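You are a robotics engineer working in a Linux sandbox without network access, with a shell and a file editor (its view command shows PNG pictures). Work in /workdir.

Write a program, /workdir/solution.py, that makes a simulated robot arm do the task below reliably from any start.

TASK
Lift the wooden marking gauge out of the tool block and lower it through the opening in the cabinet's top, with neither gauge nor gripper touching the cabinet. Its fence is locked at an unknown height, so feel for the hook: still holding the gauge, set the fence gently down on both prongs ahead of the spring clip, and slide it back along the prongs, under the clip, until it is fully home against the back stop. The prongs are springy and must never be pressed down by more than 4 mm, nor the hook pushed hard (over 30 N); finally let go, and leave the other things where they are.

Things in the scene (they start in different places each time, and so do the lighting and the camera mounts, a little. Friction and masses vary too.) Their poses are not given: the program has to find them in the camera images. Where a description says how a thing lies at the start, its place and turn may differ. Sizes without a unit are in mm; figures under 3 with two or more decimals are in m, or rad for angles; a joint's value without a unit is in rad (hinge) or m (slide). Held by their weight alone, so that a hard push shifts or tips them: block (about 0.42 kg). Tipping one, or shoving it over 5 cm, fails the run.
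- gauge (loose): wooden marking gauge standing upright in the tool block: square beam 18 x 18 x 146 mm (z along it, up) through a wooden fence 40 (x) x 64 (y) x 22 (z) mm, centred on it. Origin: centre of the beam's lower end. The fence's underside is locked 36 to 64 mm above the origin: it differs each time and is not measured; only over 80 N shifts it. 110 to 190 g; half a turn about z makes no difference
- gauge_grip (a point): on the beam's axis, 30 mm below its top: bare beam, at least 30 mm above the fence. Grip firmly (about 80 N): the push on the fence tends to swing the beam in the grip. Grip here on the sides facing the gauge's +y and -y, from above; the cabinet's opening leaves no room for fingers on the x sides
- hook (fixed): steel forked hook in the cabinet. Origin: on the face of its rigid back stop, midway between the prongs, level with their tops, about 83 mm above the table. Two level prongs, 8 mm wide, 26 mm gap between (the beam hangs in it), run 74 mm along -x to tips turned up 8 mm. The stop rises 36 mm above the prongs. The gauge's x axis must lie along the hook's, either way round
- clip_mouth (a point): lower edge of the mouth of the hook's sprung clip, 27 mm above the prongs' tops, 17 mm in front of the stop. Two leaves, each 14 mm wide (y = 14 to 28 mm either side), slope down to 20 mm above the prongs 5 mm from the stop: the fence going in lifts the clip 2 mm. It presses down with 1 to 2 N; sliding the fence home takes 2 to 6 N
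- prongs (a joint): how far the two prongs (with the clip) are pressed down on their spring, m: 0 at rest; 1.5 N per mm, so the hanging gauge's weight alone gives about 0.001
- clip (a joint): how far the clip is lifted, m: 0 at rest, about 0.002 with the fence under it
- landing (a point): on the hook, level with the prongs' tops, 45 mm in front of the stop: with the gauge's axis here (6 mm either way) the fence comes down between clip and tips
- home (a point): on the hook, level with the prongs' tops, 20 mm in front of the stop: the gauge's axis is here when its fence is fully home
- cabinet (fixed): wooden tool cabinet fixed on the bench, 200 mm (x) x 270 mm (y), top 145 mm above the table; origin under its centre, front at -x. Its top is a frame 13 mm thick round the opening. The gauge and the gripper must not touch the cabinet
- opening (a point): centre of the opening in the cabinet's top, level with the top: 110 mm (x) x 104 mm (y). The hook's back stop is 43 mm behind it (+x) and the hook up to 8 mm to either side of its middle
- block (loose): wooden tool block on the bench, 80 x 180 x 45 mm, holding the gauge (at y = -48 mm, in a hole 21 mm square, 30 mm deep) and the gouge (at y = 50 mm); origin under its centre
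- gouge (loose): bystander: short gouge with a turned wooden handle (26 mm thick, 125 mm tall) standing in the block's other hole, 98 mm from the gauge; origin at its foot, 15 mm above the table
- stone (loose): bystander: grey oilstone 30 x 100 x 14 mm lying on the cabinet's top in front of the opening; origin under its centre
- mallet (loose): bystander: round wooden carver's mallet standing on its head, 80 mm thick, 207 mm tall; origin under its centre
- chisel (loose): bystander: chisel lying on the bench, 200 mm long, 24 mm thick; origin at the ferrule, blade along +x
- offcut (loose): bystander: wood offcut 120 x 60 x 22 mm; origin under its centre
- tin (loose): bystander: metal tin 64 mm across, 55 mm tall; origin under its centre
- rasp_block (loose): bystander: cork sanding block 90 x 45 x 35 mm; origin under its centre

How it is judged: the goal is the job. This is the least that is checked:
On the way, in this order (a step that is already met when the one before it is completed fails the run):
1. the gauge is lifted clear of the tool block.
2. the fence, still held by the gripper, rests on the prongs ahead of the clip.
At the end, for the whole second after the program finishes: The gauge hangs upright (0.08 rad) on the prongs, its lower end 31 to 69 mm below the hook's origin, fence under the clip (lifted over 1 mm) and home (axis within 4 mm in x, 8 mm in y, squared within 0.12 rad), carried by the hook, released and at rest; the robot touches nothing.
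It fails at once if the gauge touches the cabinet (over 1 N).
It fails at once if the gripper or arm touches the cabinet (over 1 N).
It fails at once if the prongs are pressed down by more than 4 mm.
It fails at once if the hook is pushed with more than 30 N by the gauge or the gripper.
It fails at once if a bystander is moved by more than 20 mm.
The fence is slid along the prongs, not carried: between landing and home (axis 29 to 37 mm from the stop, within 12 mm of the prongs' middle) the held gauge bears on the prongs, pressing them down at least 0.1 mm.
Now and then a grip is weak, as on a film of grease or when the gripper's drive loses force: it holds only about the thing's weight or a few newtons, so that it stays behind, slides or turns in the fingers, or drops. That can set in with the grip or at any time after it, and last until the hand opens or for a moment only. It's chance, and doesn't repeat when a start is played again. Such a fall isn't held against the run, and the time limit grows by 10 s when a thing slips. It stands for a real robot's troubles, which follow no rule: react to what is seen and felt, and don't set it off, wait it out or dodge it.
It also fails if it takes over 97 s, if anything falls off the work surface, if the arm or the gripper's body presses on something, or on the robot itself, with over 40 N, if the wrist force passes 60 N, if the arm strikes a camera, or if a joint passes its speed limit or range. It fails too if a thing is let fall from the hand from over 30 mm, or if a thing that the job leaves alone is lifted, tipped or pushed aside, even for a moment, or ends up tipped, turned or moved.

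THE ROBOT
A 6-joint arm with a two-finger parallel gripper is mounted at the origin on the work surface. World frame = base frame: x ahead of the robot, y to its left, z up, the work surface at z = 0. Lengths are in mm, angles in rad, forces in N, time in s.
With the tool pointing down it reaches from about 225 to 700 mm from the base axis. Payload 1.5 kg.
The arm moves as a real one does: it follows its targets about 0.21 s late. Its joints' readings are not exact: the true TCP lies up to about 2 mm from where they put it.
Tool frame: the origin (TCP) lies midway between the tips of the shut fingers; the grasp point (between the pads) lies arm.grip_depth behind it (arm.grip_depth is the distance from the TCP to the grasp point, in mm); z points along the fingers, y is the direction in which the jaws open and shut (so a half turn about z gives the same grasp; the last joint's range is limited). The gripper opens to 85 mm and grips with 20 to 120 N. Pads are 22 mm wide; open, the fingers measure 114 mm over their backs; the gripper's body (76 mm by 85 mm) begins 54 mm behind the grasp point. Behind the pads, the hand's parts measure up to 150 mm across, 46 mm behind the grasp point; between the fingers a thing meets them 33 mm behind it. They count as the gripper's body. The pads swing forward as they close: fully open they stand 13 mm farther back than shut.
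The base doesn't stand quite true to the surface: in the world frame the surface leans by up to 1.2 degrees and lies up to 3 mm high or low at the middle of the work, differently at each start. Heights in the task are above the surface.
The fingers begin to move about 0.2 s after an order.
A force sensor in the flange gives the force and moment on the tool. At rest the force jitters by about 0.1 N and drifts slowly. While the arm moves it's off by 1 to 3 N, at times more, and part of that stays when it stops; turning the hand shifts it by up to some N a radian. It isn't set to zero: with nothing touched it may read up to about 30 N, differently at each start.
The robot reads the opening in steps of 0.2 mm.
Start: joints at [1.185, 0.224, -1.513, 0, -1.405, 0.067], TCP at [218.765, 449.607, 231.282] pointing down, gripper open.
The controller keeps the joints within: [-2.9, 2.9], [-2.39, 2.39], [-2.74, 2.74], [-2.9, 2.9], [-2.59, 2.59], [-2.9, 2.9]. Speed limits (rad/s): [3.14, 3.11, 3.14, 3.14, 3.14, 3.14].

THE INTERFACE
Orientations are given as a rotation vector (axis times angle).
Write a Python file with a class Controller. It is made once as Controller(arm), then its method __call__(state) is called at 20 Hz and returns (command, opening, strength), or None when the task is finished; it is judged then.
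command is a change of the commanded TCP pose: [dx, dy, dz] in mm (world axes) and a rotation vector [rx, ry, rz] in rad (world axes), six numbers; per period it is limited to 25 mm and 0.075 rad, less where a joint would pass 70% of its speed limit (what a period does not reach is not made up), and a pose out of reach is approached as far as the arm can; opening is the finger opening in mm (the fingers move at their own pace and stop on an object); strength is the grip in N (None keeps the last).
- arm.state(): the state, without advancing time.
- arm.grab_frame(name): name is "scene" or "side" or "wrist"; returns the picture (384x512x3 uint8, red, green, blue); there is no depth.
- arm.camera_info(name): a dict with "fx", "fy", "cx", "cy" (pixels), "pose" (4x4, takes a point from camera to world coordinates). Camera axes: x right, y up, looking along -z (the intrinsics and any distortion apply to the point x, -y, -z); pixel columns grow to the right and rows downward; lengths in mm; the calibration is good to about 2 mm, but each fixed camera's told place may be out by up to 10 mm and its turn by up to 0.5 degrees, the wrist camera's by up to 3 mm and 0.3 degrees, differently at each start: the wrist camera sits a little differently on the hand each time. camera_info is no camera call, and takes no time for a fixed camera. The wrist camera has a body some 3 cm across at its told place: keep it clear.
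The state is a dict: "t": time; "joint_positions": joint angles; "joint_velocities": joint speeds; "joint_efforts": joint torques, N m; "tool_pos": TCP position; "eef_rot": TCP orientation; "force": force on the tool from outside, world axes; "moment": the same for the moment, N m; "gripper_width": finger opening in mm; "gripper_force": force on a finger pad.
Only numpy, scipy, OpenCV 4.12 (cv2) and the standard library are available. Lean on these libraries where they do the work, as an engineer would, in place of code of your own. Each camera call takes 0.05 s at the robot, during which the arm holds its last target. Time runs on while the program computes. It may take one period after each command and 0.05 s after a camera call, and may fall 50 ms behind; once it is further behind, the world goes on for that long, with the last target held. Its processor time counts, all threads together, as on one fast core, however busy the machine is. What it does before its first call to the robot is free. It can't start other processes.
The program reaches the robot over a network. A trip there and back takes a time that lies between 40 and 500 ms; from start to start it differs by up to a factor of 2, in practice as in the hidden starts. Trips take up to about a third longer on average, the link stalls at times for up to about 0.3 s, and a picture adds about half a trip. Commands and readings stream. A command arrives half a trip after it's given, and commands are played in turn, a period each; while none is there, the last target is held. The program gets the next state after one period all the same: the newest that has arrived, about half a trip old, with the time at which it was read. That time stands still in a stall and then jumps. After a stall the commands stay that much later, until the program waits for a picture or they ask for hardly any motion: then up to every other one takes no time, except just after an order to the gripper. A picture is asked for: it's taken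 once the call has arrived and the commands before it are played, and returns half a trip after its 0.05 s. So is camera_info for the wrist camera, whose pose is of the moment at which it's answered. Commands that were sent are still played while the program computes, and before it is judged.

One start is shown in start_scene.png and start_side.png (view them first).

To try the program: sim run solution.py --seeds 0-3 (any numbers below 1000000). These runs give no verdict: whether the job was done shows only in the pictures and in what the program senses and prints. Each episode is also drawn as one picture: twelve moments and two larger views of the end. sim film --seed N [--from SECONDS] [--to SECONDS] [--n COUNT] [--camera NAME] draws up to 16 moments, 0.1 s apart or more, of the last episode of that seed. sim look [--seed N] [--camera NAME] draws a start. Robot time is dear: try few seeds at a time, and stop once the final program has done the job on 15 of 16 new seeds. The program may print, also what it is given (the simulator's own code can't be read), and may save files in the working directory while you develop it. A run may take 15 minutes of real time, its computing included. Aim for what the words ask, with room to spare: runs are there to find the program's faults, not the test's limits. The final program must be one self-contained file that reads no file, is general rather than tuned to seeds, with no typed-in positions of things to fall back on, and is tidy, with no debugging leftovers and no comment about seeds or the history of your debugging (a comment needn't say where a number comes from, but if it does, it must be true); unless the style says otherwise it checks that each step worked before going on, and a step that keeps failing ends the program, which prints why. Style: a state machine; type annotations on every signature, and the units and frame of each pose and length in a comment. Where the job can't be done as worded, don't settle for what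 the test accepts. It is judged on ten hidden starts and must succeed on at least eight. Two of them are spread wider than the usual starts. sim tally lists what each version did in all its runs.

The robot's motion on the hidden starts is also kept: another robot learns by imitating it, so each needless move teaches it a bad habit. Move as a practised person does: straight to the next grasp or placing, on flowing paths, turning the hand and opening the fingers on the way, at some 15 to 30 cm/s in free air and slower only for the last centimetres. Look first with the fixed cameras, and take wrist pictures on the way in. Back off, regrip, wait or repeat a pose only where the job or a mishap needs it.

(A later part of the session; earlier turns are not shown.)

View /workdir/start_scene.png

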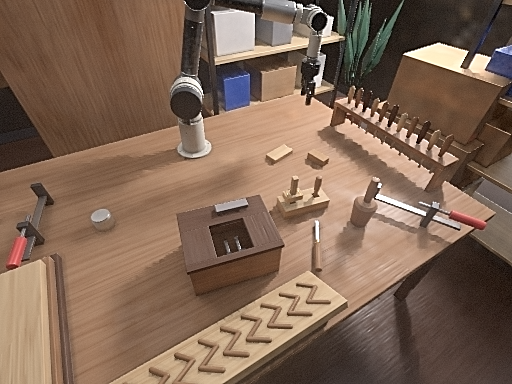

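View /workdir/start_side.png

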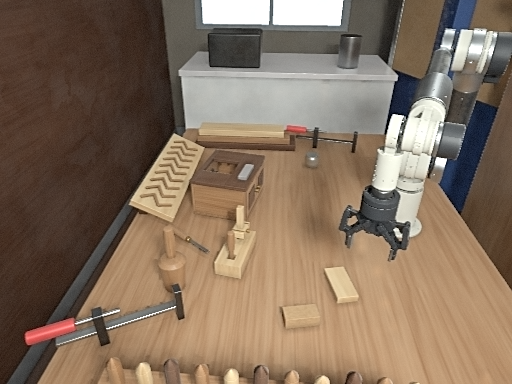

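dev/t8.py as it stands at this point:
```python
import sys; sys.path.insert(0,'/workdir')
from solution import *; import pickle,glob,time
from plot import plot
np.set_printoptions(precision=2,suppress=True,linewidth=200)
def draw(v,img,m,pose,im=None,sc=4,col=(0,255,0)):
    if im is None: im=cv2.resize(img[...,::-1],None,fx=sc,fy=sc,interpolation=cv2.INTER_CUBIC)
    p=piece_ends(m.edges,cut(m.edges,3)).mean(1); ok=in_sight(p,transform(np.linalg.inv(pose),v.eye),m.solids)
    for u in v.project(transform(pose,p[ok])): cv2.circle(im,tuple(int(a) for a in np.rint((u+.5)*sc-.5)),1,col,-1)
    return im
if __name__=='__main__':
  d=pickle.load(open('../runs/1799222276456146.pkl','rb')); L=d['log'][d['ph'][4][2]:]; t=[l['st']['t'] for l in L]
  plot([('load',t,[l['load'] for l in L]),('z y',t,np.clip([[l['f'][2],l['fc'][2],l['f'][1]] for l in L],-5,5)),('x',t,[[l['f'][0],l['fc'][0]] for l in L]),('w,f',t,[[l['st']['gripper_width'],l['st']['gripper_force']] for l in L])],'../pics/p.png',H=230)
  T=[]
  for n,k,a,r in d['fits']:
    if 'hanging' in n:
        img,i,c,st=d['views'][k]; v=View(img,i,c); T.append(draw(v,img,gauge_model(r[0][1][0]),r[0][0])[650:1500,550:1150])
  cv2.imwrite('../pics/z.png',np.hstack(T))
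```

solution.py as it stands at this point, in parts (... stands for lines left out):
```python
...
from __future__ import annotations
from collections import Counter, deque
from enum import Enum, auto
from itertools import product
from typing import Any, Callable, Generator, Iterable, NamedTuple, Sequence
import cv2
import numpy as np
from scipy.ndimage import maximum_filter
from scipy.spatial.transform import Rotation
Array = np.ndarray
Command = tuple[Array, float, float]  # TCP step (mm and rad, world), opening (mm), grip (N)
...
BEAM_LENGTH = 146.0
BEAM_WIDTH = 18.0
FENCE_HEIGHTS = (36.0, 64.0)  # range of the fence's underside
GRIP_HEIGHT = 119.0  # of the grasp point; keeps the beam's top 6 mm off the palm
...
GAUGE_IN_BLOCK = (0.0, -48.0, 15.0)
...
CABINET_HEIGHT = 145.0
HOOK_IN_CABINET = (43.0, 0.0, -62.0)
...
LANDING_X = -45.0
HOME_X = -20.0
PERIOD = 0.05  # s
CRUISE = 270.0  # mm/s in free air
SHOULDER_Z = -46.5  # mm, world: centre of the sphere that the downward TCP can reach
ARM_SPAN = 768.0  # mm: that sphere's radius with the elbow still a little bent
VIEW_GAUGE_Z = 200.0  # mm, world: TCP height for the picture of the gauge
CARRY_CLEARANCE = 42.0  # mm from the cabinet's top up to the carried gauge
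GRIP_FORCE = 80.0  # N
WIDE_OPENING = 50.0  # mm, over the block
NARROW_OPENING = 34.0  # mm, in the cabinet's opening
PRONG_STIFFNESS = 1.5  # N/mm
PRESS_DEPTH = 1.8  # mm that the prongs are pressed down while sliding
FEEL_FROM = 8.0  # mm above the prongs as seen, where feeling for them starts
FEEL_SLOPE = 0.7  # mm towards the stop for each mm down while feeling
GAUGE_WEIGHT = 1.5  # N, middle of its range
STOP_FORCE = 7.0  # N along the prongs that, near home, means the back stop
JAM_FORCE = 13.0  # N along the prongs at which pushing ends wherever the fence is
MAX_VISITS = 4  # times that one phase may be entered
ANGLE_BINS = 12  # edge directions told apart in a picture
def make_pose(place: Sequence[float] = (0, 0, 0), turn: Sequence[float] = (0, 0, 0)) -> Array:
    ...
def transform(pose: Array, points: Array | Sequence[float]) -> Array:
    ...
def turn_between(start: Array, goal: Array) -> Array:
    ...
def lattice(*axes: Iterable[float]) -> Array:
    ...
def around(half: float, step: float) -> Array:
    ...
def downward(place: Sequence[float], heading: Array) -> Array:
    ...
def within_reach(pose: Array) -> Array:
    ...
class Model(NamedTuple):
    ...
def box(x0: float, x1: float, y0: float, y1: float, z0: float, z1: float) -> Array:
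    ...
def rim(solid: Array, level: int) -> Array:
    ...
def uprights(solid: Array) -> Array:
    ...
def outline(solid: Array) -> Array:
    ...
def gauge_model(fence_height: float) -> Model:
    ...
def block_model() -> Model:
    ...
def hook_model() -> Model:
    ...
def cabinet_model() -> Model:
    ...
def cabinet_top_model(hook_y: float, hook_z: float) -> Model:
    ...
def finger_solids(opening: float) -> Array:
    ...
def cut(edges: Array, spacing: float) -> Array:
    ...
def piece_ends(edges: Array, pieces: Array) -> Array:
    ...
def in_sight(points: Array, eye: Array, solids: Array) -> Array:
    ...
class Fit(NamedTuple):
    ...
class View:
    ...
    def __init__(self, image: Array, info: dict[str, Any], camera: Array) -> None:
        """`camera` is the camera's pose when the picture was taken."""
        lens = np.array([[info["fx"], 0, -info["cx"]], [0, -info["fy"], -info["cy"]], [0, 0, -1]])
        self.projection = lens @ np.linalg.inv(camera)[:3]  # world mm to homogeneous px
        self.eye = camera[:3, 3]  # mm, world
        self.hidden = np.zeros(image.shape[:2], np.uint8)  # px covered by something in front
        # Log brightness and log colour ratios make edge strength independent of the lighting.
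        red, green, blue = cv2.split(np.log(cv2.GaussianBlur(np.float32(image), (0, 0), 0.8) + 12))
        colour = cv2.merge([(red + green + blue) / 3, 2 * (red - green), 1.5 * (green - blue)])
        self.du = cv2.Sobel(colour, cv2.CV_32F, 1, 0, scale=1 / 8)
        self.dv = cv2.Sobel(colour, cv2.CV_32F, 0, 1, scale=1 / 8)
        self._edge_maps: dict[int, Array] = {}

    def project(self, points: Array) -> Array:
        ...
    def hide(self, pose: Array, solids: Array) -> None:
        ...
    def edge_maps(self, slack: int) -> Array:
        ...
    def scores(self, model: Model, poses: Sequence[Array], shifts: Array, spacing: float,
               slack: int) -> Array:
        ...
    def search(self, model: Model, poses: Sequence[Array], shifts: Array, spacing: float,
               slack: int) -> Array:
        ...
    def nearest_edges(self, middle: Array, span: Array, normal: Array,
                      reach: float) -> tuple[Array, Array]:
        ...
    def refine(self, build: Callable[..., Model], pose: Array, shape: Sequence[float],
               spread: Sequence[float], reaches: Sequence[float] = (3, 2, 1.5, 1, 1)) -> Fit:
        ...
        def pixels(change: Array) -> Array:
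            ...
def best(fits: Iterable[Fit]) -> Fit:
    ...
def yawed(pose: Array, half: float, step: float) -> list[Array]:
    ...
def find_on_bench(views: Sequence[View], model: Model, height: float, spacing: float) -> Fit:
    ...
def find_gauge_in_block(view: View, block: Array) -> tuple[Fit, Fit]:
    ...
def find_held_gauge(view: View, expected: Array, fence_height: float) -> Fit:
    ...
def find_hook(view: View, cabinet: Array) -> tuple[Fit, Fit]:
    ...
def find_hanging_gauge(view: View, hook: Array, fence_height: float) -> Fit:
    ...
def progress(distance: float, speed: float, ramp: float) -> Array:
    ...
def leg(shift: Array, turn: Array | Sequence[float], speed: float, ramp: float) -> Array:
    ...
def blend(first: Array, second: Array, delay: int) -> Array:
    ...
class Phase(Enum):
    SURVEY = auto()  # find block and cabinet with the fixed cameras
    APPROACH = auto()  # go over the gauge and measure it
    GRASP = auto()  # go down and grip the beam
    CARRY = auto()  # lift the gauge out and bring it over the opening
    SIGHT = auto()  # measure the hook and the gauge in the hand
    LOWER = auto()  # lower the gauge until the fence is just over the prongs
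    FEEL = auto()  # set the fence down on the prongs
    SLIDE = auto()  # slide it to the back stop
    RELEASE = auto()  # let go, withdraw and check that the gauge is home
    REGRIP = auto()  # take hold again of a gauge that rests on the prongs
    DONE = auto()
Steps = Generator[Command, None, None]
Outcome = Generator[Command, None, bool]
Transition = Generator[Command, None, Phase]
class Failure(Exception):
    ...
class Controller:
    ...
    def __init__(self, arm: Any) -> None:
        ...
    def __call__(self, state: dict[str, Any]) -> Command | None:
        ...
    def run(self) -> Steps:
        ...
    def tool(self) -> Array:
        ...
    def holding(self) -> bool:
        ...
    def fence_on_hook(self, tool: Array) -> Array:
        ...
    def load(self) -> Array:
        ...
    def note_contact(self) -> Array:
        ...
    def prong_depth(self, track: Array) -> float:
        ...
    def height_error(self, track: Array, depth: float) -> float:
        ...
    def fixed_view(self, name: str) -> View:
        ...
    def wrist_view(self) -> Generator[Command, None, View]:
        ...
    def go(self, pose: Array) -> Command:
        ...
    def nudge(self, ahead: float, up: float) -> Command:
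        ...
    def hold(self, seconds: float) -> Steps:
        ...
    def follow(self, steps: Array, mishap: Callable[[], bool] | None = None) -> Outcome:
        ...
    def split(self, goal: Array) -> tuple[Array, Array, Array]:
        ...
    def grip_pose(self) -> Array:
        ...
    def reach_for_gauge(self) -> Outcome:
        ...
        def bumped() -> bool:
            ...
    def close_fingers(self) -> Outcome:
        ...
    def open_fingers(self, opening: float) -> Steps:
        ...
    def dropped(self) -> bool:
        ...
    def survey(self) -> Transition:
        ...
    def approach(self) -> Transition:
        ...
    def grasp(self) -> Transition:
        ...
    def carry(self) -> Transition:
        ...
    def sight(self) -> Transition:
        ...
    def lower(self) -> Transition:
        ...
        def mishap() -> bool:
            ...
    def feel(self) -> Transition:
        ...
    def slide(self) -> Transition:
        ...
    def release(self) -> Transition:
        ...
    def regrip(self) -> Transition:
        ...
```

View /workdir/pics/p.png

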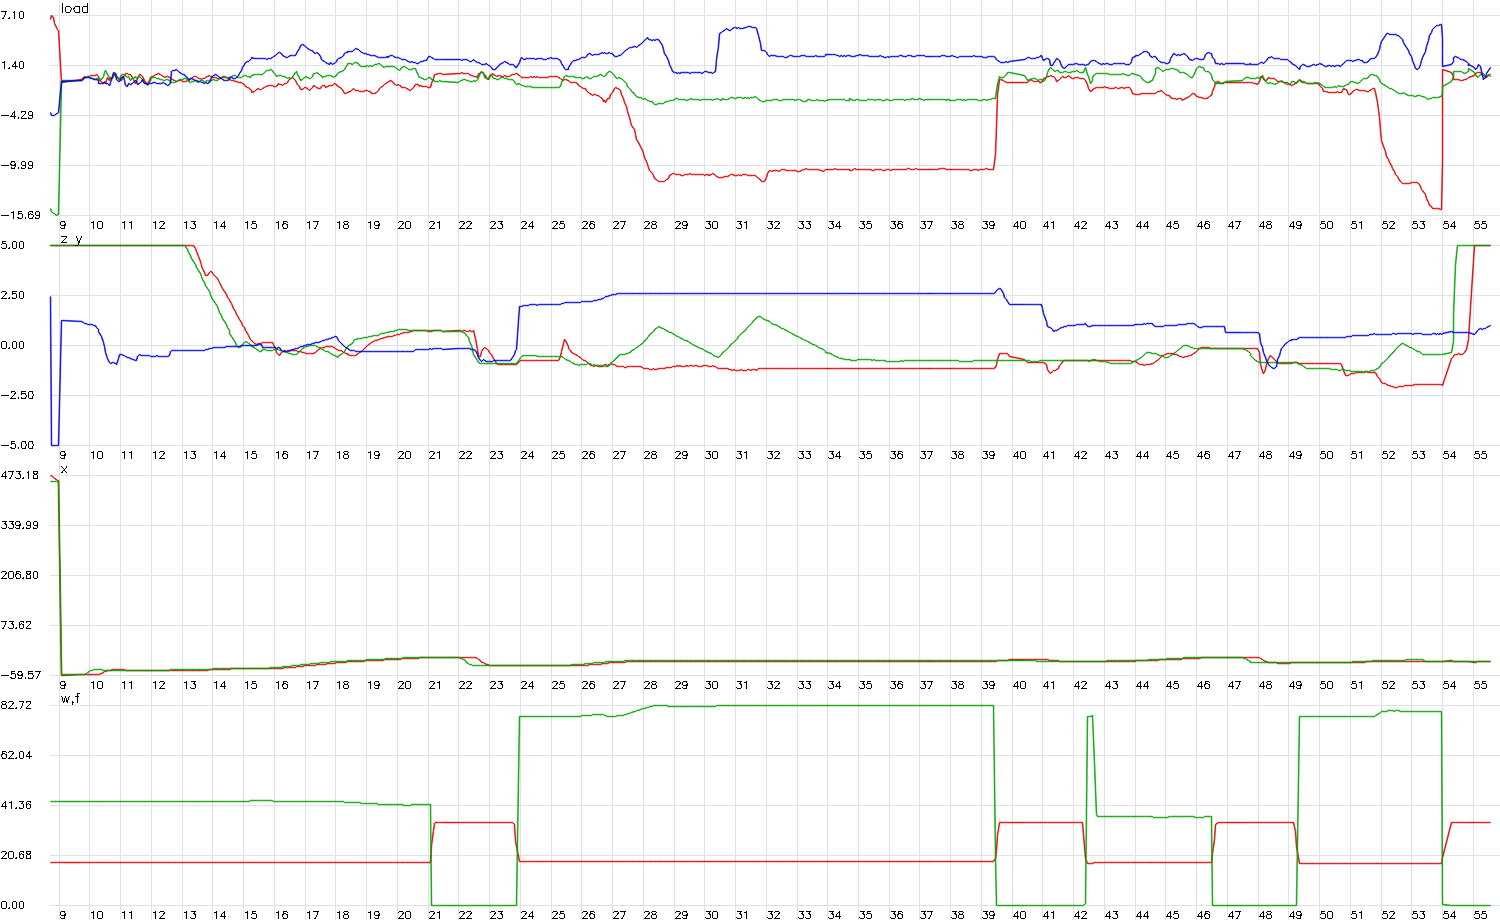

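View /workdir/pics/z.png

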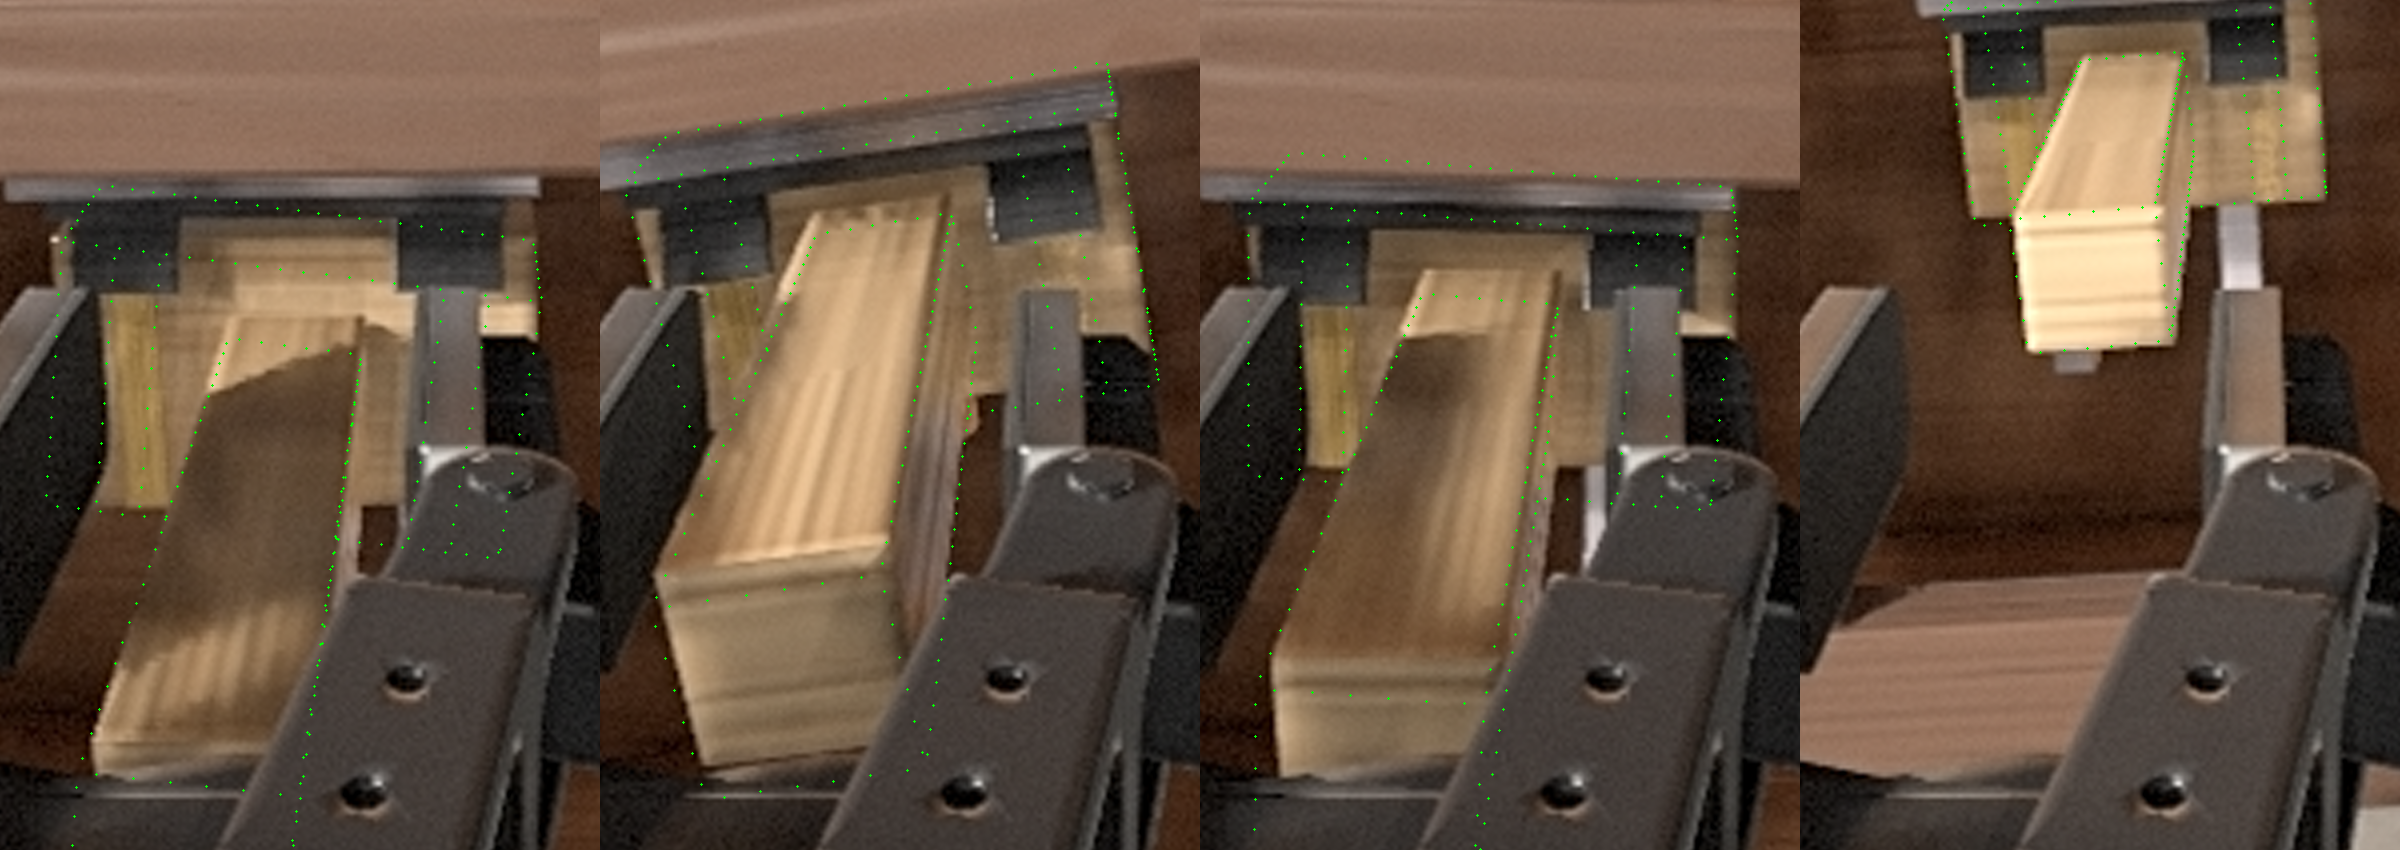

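```bash
cd /workdir/dev; cat > t9.py <<'E'
from t8 import *
T=[];T2=[]
for f in sorted(glob.glob('../runs/*')):
    d=pickle.load(open(f,'rb')); F={}
    for n,k,a,r in d['fits']: F.setdefault(n,(k,a,r))
    ph={}
    for p in d['ph']: ph.setdefault(p[0],p[2])
    S=[l for l in d['log'][ph['slide']:ph['slide']+80] if -38<l['f'][0]<-30]
    zc=np.mean([l['f'][2]+l['load'][2]/1.5 for l in S])
    k,a,r=F['find_hook']; img,i,c,st=d['views'][k]; v=View(img,i,c); g=F['find_held_gauge'][2][0]; h=g[1][0]
    v.hide(make_pose(st['tool_pos'],st['eef_rot']),finger_solids(18))
    gf=v.refine(gauge_model,g[0],[h],(3,3,4,.004,.01,.01,5),(1.5,1,1))
    v.hide(g[0],gauge_model(h).solids)
    hk=v.refine(hook_model,r[1][0],[],(5,5,10,.001,.001,.01),(1.5,1,1))
    blk=F['find_gauge_in_block'][2]
    print(f[-10:],'contact %.1f'%zc,'hookfree %.1f'%(hk.pose[2,3]-r[1][0][2,3]),'h %.1f free %.1f'%(h,gf.shape[0]),'dfence %.1f'%(gf.pose[2,3]+gf.shape[0]-g[0][2,3]-h),'held-exp',g[0][:3,3]-F['find_held_gauge'][1][0][:3,3],'cabz-145 %.1f blk %.1f'%(r[0][0][2,3]-145,blk[0][0][2,3]), 'tiltb',blk[0][0][:2,2]*1000,'tiltc',r[0][0][:2,2]*1000, 'pred cab z',(blk[0][0][2,3]-(r[0][0][:2,3]-blk[0][0][:2,3])@(blk[0][0][:2,2]+r[0][0][:2,2])/2).round(1))
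    im=draw(v,img,gauge_model(h),g[0]); T.append(draw(v,img,cabinet_top_model(*r[0][1]),r[0][0],im)[220:1420,500:1300])
    print('   gf',[ (round(l['st']['t'],2),round(l['st']['gripper_force'])) for l,m in zip(d['log'][1:],d['log']) if abs(l['st']['gripper_force']-m['st']['gripper_force'])>3])
cv2.imwrite('../pics/z.png',np.hstack([T[3],T[4],T[5]]))
E
python3 t9.py
```

View /workdir/pics/z.png

```text
550430.pkl contact 3.1 hookfree 1.3 h 40.1 free 40.9 dfence -0.1 held-exp [ 0.16 -1.11  1.19] cabz-145 -1.0 blk 3.4 tiltb [ -1.02 -15.48] tiltc [-7.51 -1.42] pred cab z 0.5
   gf [(6.53, 78), (30.49, 0)]
550712.pkl contact 2.5 hookfree 6.2 h 44.4 free 44.4 dfence 0.0 held-exp [-0.81  1.12 -0.81] cabz-145 -5.1 blk -2.2 tiltb [19.12 -1.02] tiltc [19.16  3.68] pred cab z -3.0
   gf [(6.1, 64), (6.15, 79), (30.61, 0)]
441923.pkl contact 4.2 hookfree -2.3 h 63.7 free 63.7 dfence 0.0 held-exp [-1.83 -0.39  1.28] cabz-145 -5.8 blk -3.4 tiltb [-16.5   -7.77] tiltc [-9.24 15.37] pred cab z 1.0
   gf [(6.05, 78), (20.95, 0)]
456146.pkl contact 1.6 hookfree 0.5 h 43.6 free 44.2 dfence -0.1 held-exp [ 2.05 -2.41  0.76] cabz-145 -5.1 blk 0.0 tiltb [ -1.04 -16.36] tiltc [11.52 -4.66] pred cab z -2.7
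   gf [(6.5, 78), (6.81, 46), (21.12, 0), (23.96, 78), (39.45, 20), (39.48, 0), (42.45, 78), (42.67, 59), (42.74, 38), (46.52, 0), (49.34, 78), (54.0, 0)]
596597.pkl contact -0.0 hookfree -0.8 h 49.3 free 49.6 dfence 0.1 held-exp [-0.64 -0.48 -0.14] cabz-145 -6.3 blk -0.1 tiltb [3.36 2.26] tiltc [-5.75 -1.2 ] pred cab z -0.0
   gf [(6.0, 62), (6.06, 78), (20.05, 0)]
622955.pkl contact 7.3 hookfree 2.6 h 62.0 free 62.5 dfence 0.8 held-exp [-1.52 -0.21  2.08] cabz-145 -5.8 blk -4.0 tiltb [16.83  3.86] tiltc [ -7.22 -11.93] pred cab z -5.6
   gf [(6.28, 78), (19.14, 0)]
```

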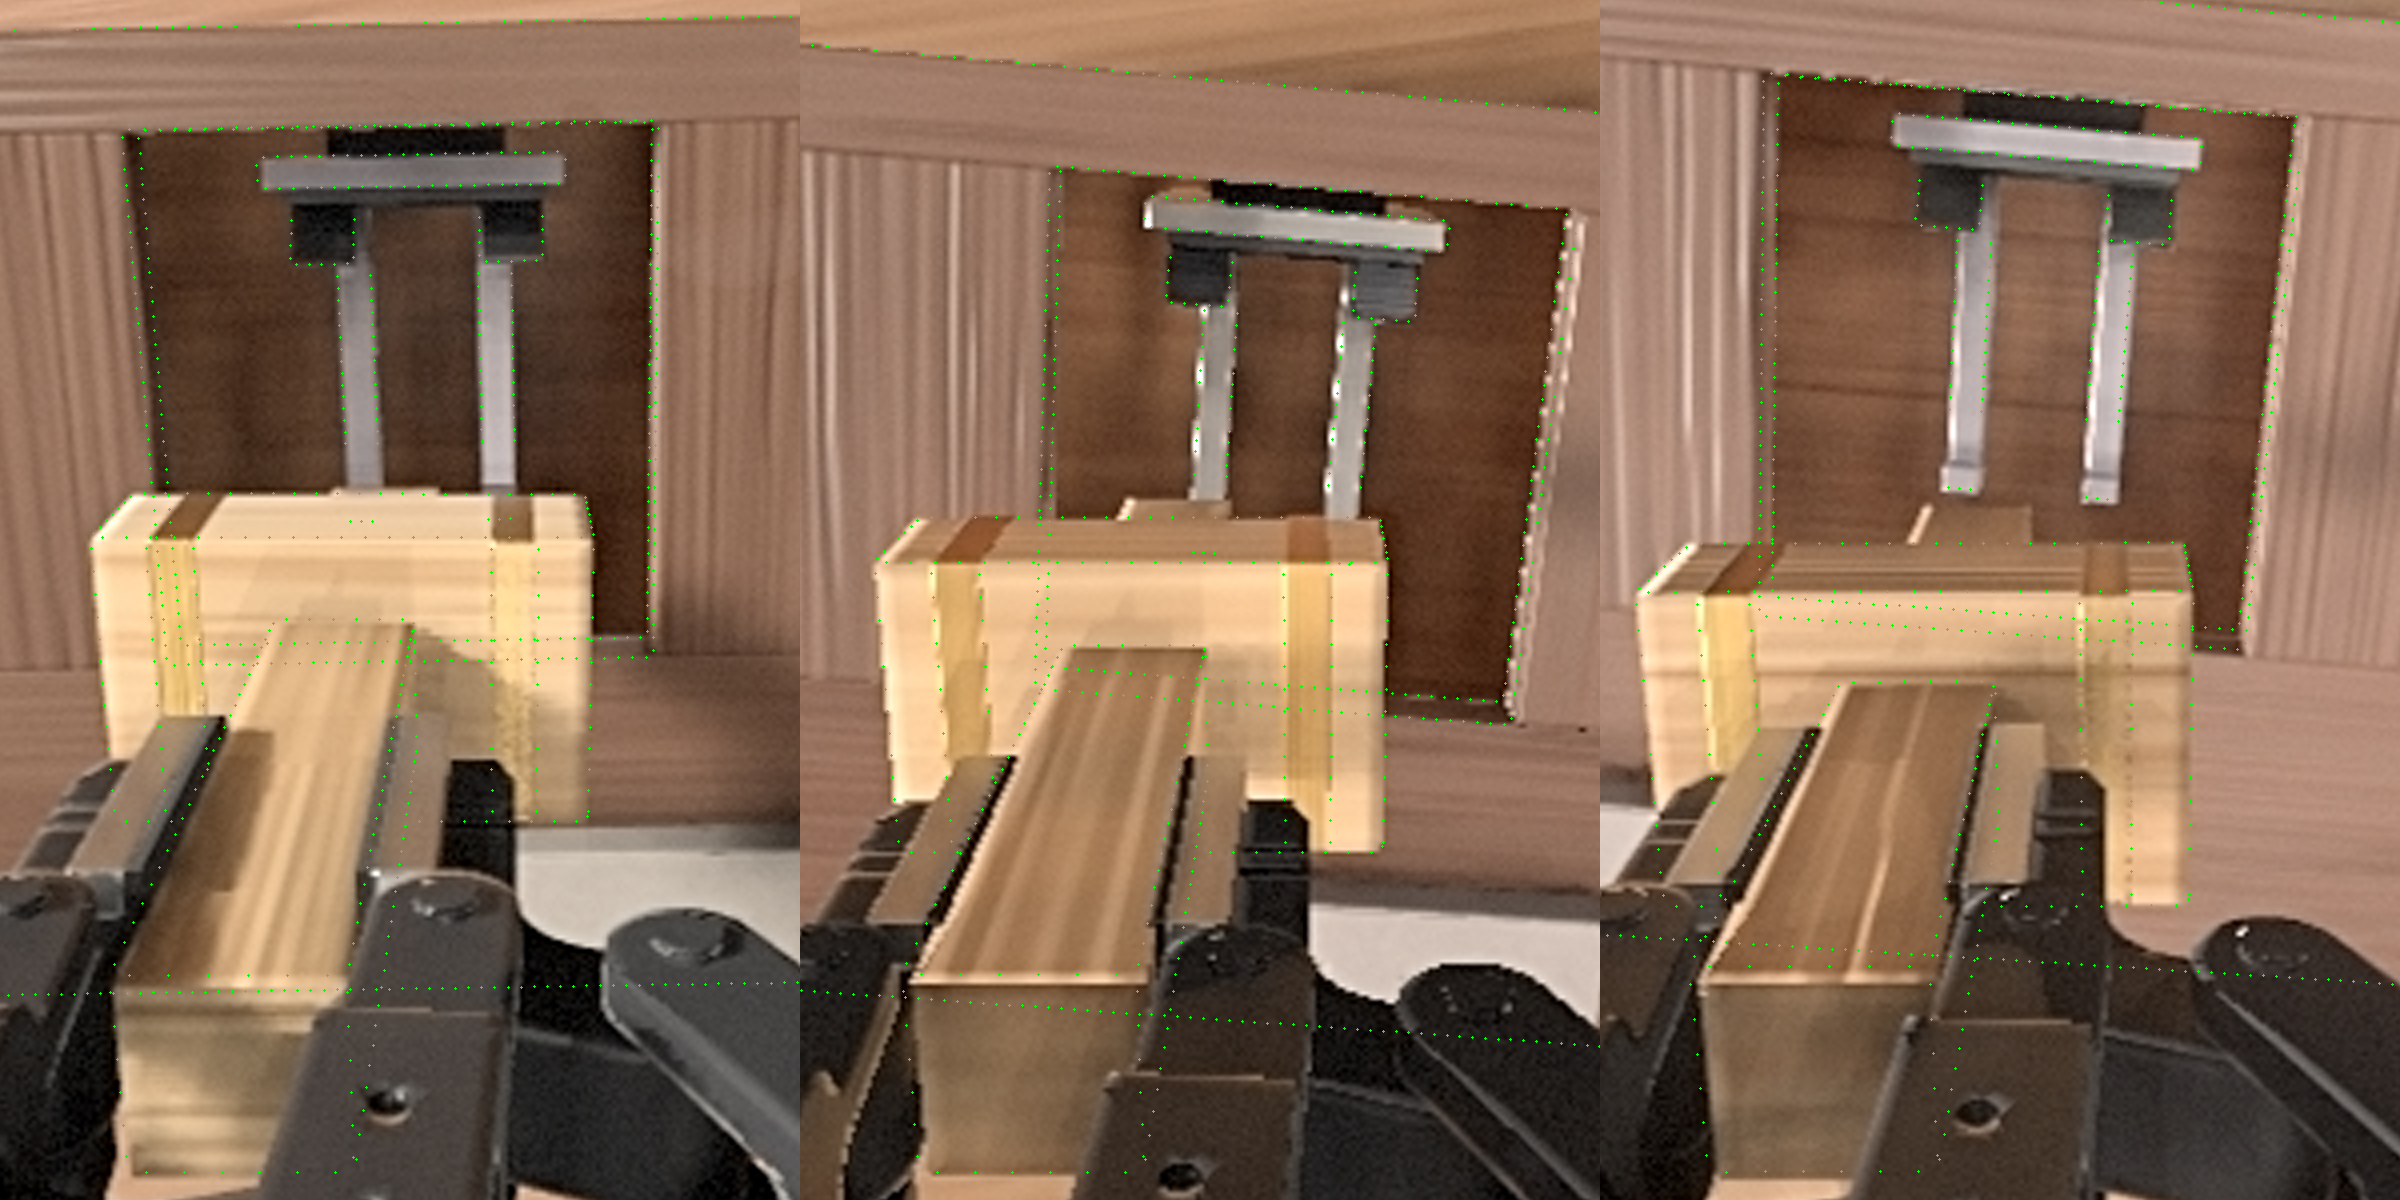

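```bash
cd /workdir; cp solution.py dev/v1.py; cat > dev/ed.py <<'E'
class Ed:
    def __init__(s): s.s=open('/workdir/solution.py').read()
    def rep(s,a,b):
        assert s.s.count(a)==1,(s.s.count(a),a)
        s.s=s.s.replace(a,b)
    def between(s,a,b,new):
        i=s.s.index(a); j=s.s.index(b,i) if b else len(s.s); s.s=s.s[:i]+new+s.s[j:]
    def save(s): open('/workdir/solution.py','w').write(s.s)
E
cd dev; cat > t10.py <<'E'
from t8 import *
T=[]
for f in sorted(glob.glob('../runs/*')):
    d=pickle.load(open(f,'rb')); F={}
    for n,k,a,r in d['fits']: F.setdefault(n,(k,a,r))
    ph={}
    for p in d['ph']: ph.setdefault(p[0],p[2])
    if 'slide' not in ph: continue
    def V(k):
        img,i,c,st=d['views'][k]; v=View(img,i,c); v.tool=make_pose(st['tool_pos'],st['eef_rot']); v.hide(v.tool,finger_solids(st['gripper_width'])); v.img=img; return v
    k,a,r=F['find_gauge_in_block']; b,g0=find_gauge_in_block(V(k),a[0]); h=g0.shape[0]
    k,a,r=F['find_held_gauge']; v=V(k); g=find_held_gauge(v,a[0],h); v.hide(g.pose,gauge_model(h).solids); c,hk=find_hook(v,F['find_hook'][1][0])
    git=np.linalg.inv(v.tool)@g.pose
    S=[l for l in d['log'][ph['slide']:ph['slide']+80] if -38<l['f'][0]<-30]
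    zc=np.mean([transform(np.linalg.inv(hk.pose)@make_pose(l['st']['tool_pos'],l['st']['eef_rot'])@git,(0,0,h))[2]+l['load'][2]/1.5 for l in S])
    fr=v.refine(hook_model,hk.pose,[],(5,5,10,.001,.001,.01),(1.5,1,1))
    k=[x[1] for x in d['fits'] if 'hanging' in x[0]][-1]; v=V(k); hg=find_hanging_gauge(v,hk.pose,h); rel=np.linalg.inv(hk.pose)@hg.pose
    T.append(draw(v,v.img,gauge_model(h),hg.pose)[600:1150,600:1100])
    print(f[-10:],'contact %.1f free %.1f h %.1f'%(zc,fr.pose[2,3]-hk.pose[2,3],h),'held-exp',g.pose[:3,3]-a[0][:3,3],'cab %.1f blk %.1f'%(c.pose[2,3]-145,b.pose[2,3]),(b.pose[:2,2]*1000).round(),(c.pose[:2,2]*1000).round(),'q',np.array([x.quality for x in(b,g0,g,c,hk,hg)]),'hang',transform(rel,(0,0,h)),round(rel[1,0],3))
T=T[-8:]; T+=[T[0]*0]*(8-len(T)); cv2.imwrite('../pics/z.png',np.vstack([np.hstack(T[:4]),np.hstack(T[4:])]))
E
python3 t10.py; python3 - <<'E'
from ed import Ed
e=Ed()
e.between('        # Log brightness','        self._edge_maps: dict','''        # Slopes of brightness and colour, as shares of the local level so that lighting drops out.
        smooth = cv2.GaussianBlur(np.float32(image), (0, 0), 0.8)
        level = cv2.GaussianBlur(smooth, (0, 0), 5) + 12
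        mix = np.float32([[1 / 3, 1 / 3, 1 / 3], [2, -2, 0], [0, 1.5, -1.5]])
        self.du = cv2.transform(cv2.Sobel(smooth, cv2.CV_32F, 1, 0, scale=1 / 8) / level, mix)
        self.dv = cv2.transform(cv2.Sobel(smooth, cv2.CV_32F, 0, 1, scale=1 / 8) / level, mix)
''')
e.save()
E
python3 t10.py
```

View /workdir/pics/z.png

```text
550430.pkl contact 3.1 free 1.3 h 40.1 held-exp [ 0.16 -1.11  1.19] cab -1.0 blk 3.4 [ -1. -15.] [-8. -1.] q [0.62 0.6  0.59 0.64 0.69 0.44] hang [-24.29   1.27  -0.97] -0.009
550712.pkl contact 2.5 free 6.2 h 44.3 held-exp [-0.81  1.12 -0.81] cab -5.1 blk -2.2 [19. -1.] [19.  4.] q [0.6  0.6  0.67 0.64 0.64 0.61] hang [-19.26   0.75  -0.55] -0.132
441923.pkl contact 4.2 free -2.3 h 63.7 held-exp [-1.83 -0.39  1.28] cab -5.8 blk -3.4 [-16.  -8.] [-9. 15.] q [0.52 0.54 0.65 0.66 0.65 0.47] hang [-22.14   0.66  -1.19] -0.036
456146.pkl contact 1.6 free 0.5 h 43.6 held-exp [ 2.05 -2.41  0.76] cab -5.1 blk 0.0 [ -1. -16.] [12. -5.] q [0.63 0.53 0.62 0.62 0.68 0.55] hang [-21.2   -0.16  -0.72] 0.04
596597.pkl contact -0.0 free -0.8 h 49.3 held-exp [-0.64 -0.48 -0.14] cab -6.3 blk -0.1 [3. 2.] [-6. -1.] q [0.45 0.54 0.67 0.6  0.66 0.54] hang [-20.01   0.1   -0.58] 0.001
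622955.pkl contact 7.3 free 2.6 h 62.0 held-exp [-1.52 -0.21  2.08] cab -5.8 blk -4.0 [17.  4.] [ -7. -12.] q [0.6  0.53 0.63 0.58 0.64 0.45] hang [-22.64  -0.64  -1.25] 0.05
550430.pkl contact 2.9 free 0.1 h 39.7 held-exp [-0.11 -0.96  1.03] cab -0.9 blk 3.1 [ -2. -15.] [-7. -2.] q [0.61 0.61 0.57 0.67 0.75 0.37] hang [-27.54   0.92  -1.44] 0.022
550712.pkl contact 2.1 free 1.4 h 45.0 held-exp [-1.15  1.09 -1.9 ] cab -5.0 blk -2.5 [19. -1.] [17.  4.] q [0.59 0.59 0.69 0.66 0.77 0.59] hang [-20.02   1.15  -0.37] -0.117
441923.pkl contact 3.5 free -3.3 h 63.4 held-exp [-2.09 -0.27  1.11] cab -5.7 blk -3.6 [-20.  -8.] [-9. 11.] q [0.51 0.54 0.67 0.68 0.72 0.51] hang [-21.9    0.39  -1.25] -0.039
456146.pkl contact 1.4 free -1.9 h 43.7 held-exp [ 1.76 -2.19  0.01] cab -5.3 blk -0.5 [ -1. -17.] [ 13. -10.] q [0.64 0.53 0.61 0.69 0.81 0.59] hang [-21.54   0.24  -0.91] 0.048
596597.pkl contact -0.6 free -1.0 h 49.3 held-exp [-0.79 -0.32 -0.57] cab -6.3 blk -0.2 [6. 3.] [-4. -7.] q [0.44 0.54 0.67 0.63 0.76 0.57] hang [-19.84  -0.18  -0.88] 0.004
622955.pkl contact -0.7 free -0.1 h 62.1 held-exp [-1.93 -0.37 -3.25] cab -2.7 blk -4.4 [15.  2.] [ 7. -1.] q [0.61 0.53 0.63 0.59 0.71 0.4 ] hang [-22.42  -0.54  -1.38] 0.009
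```

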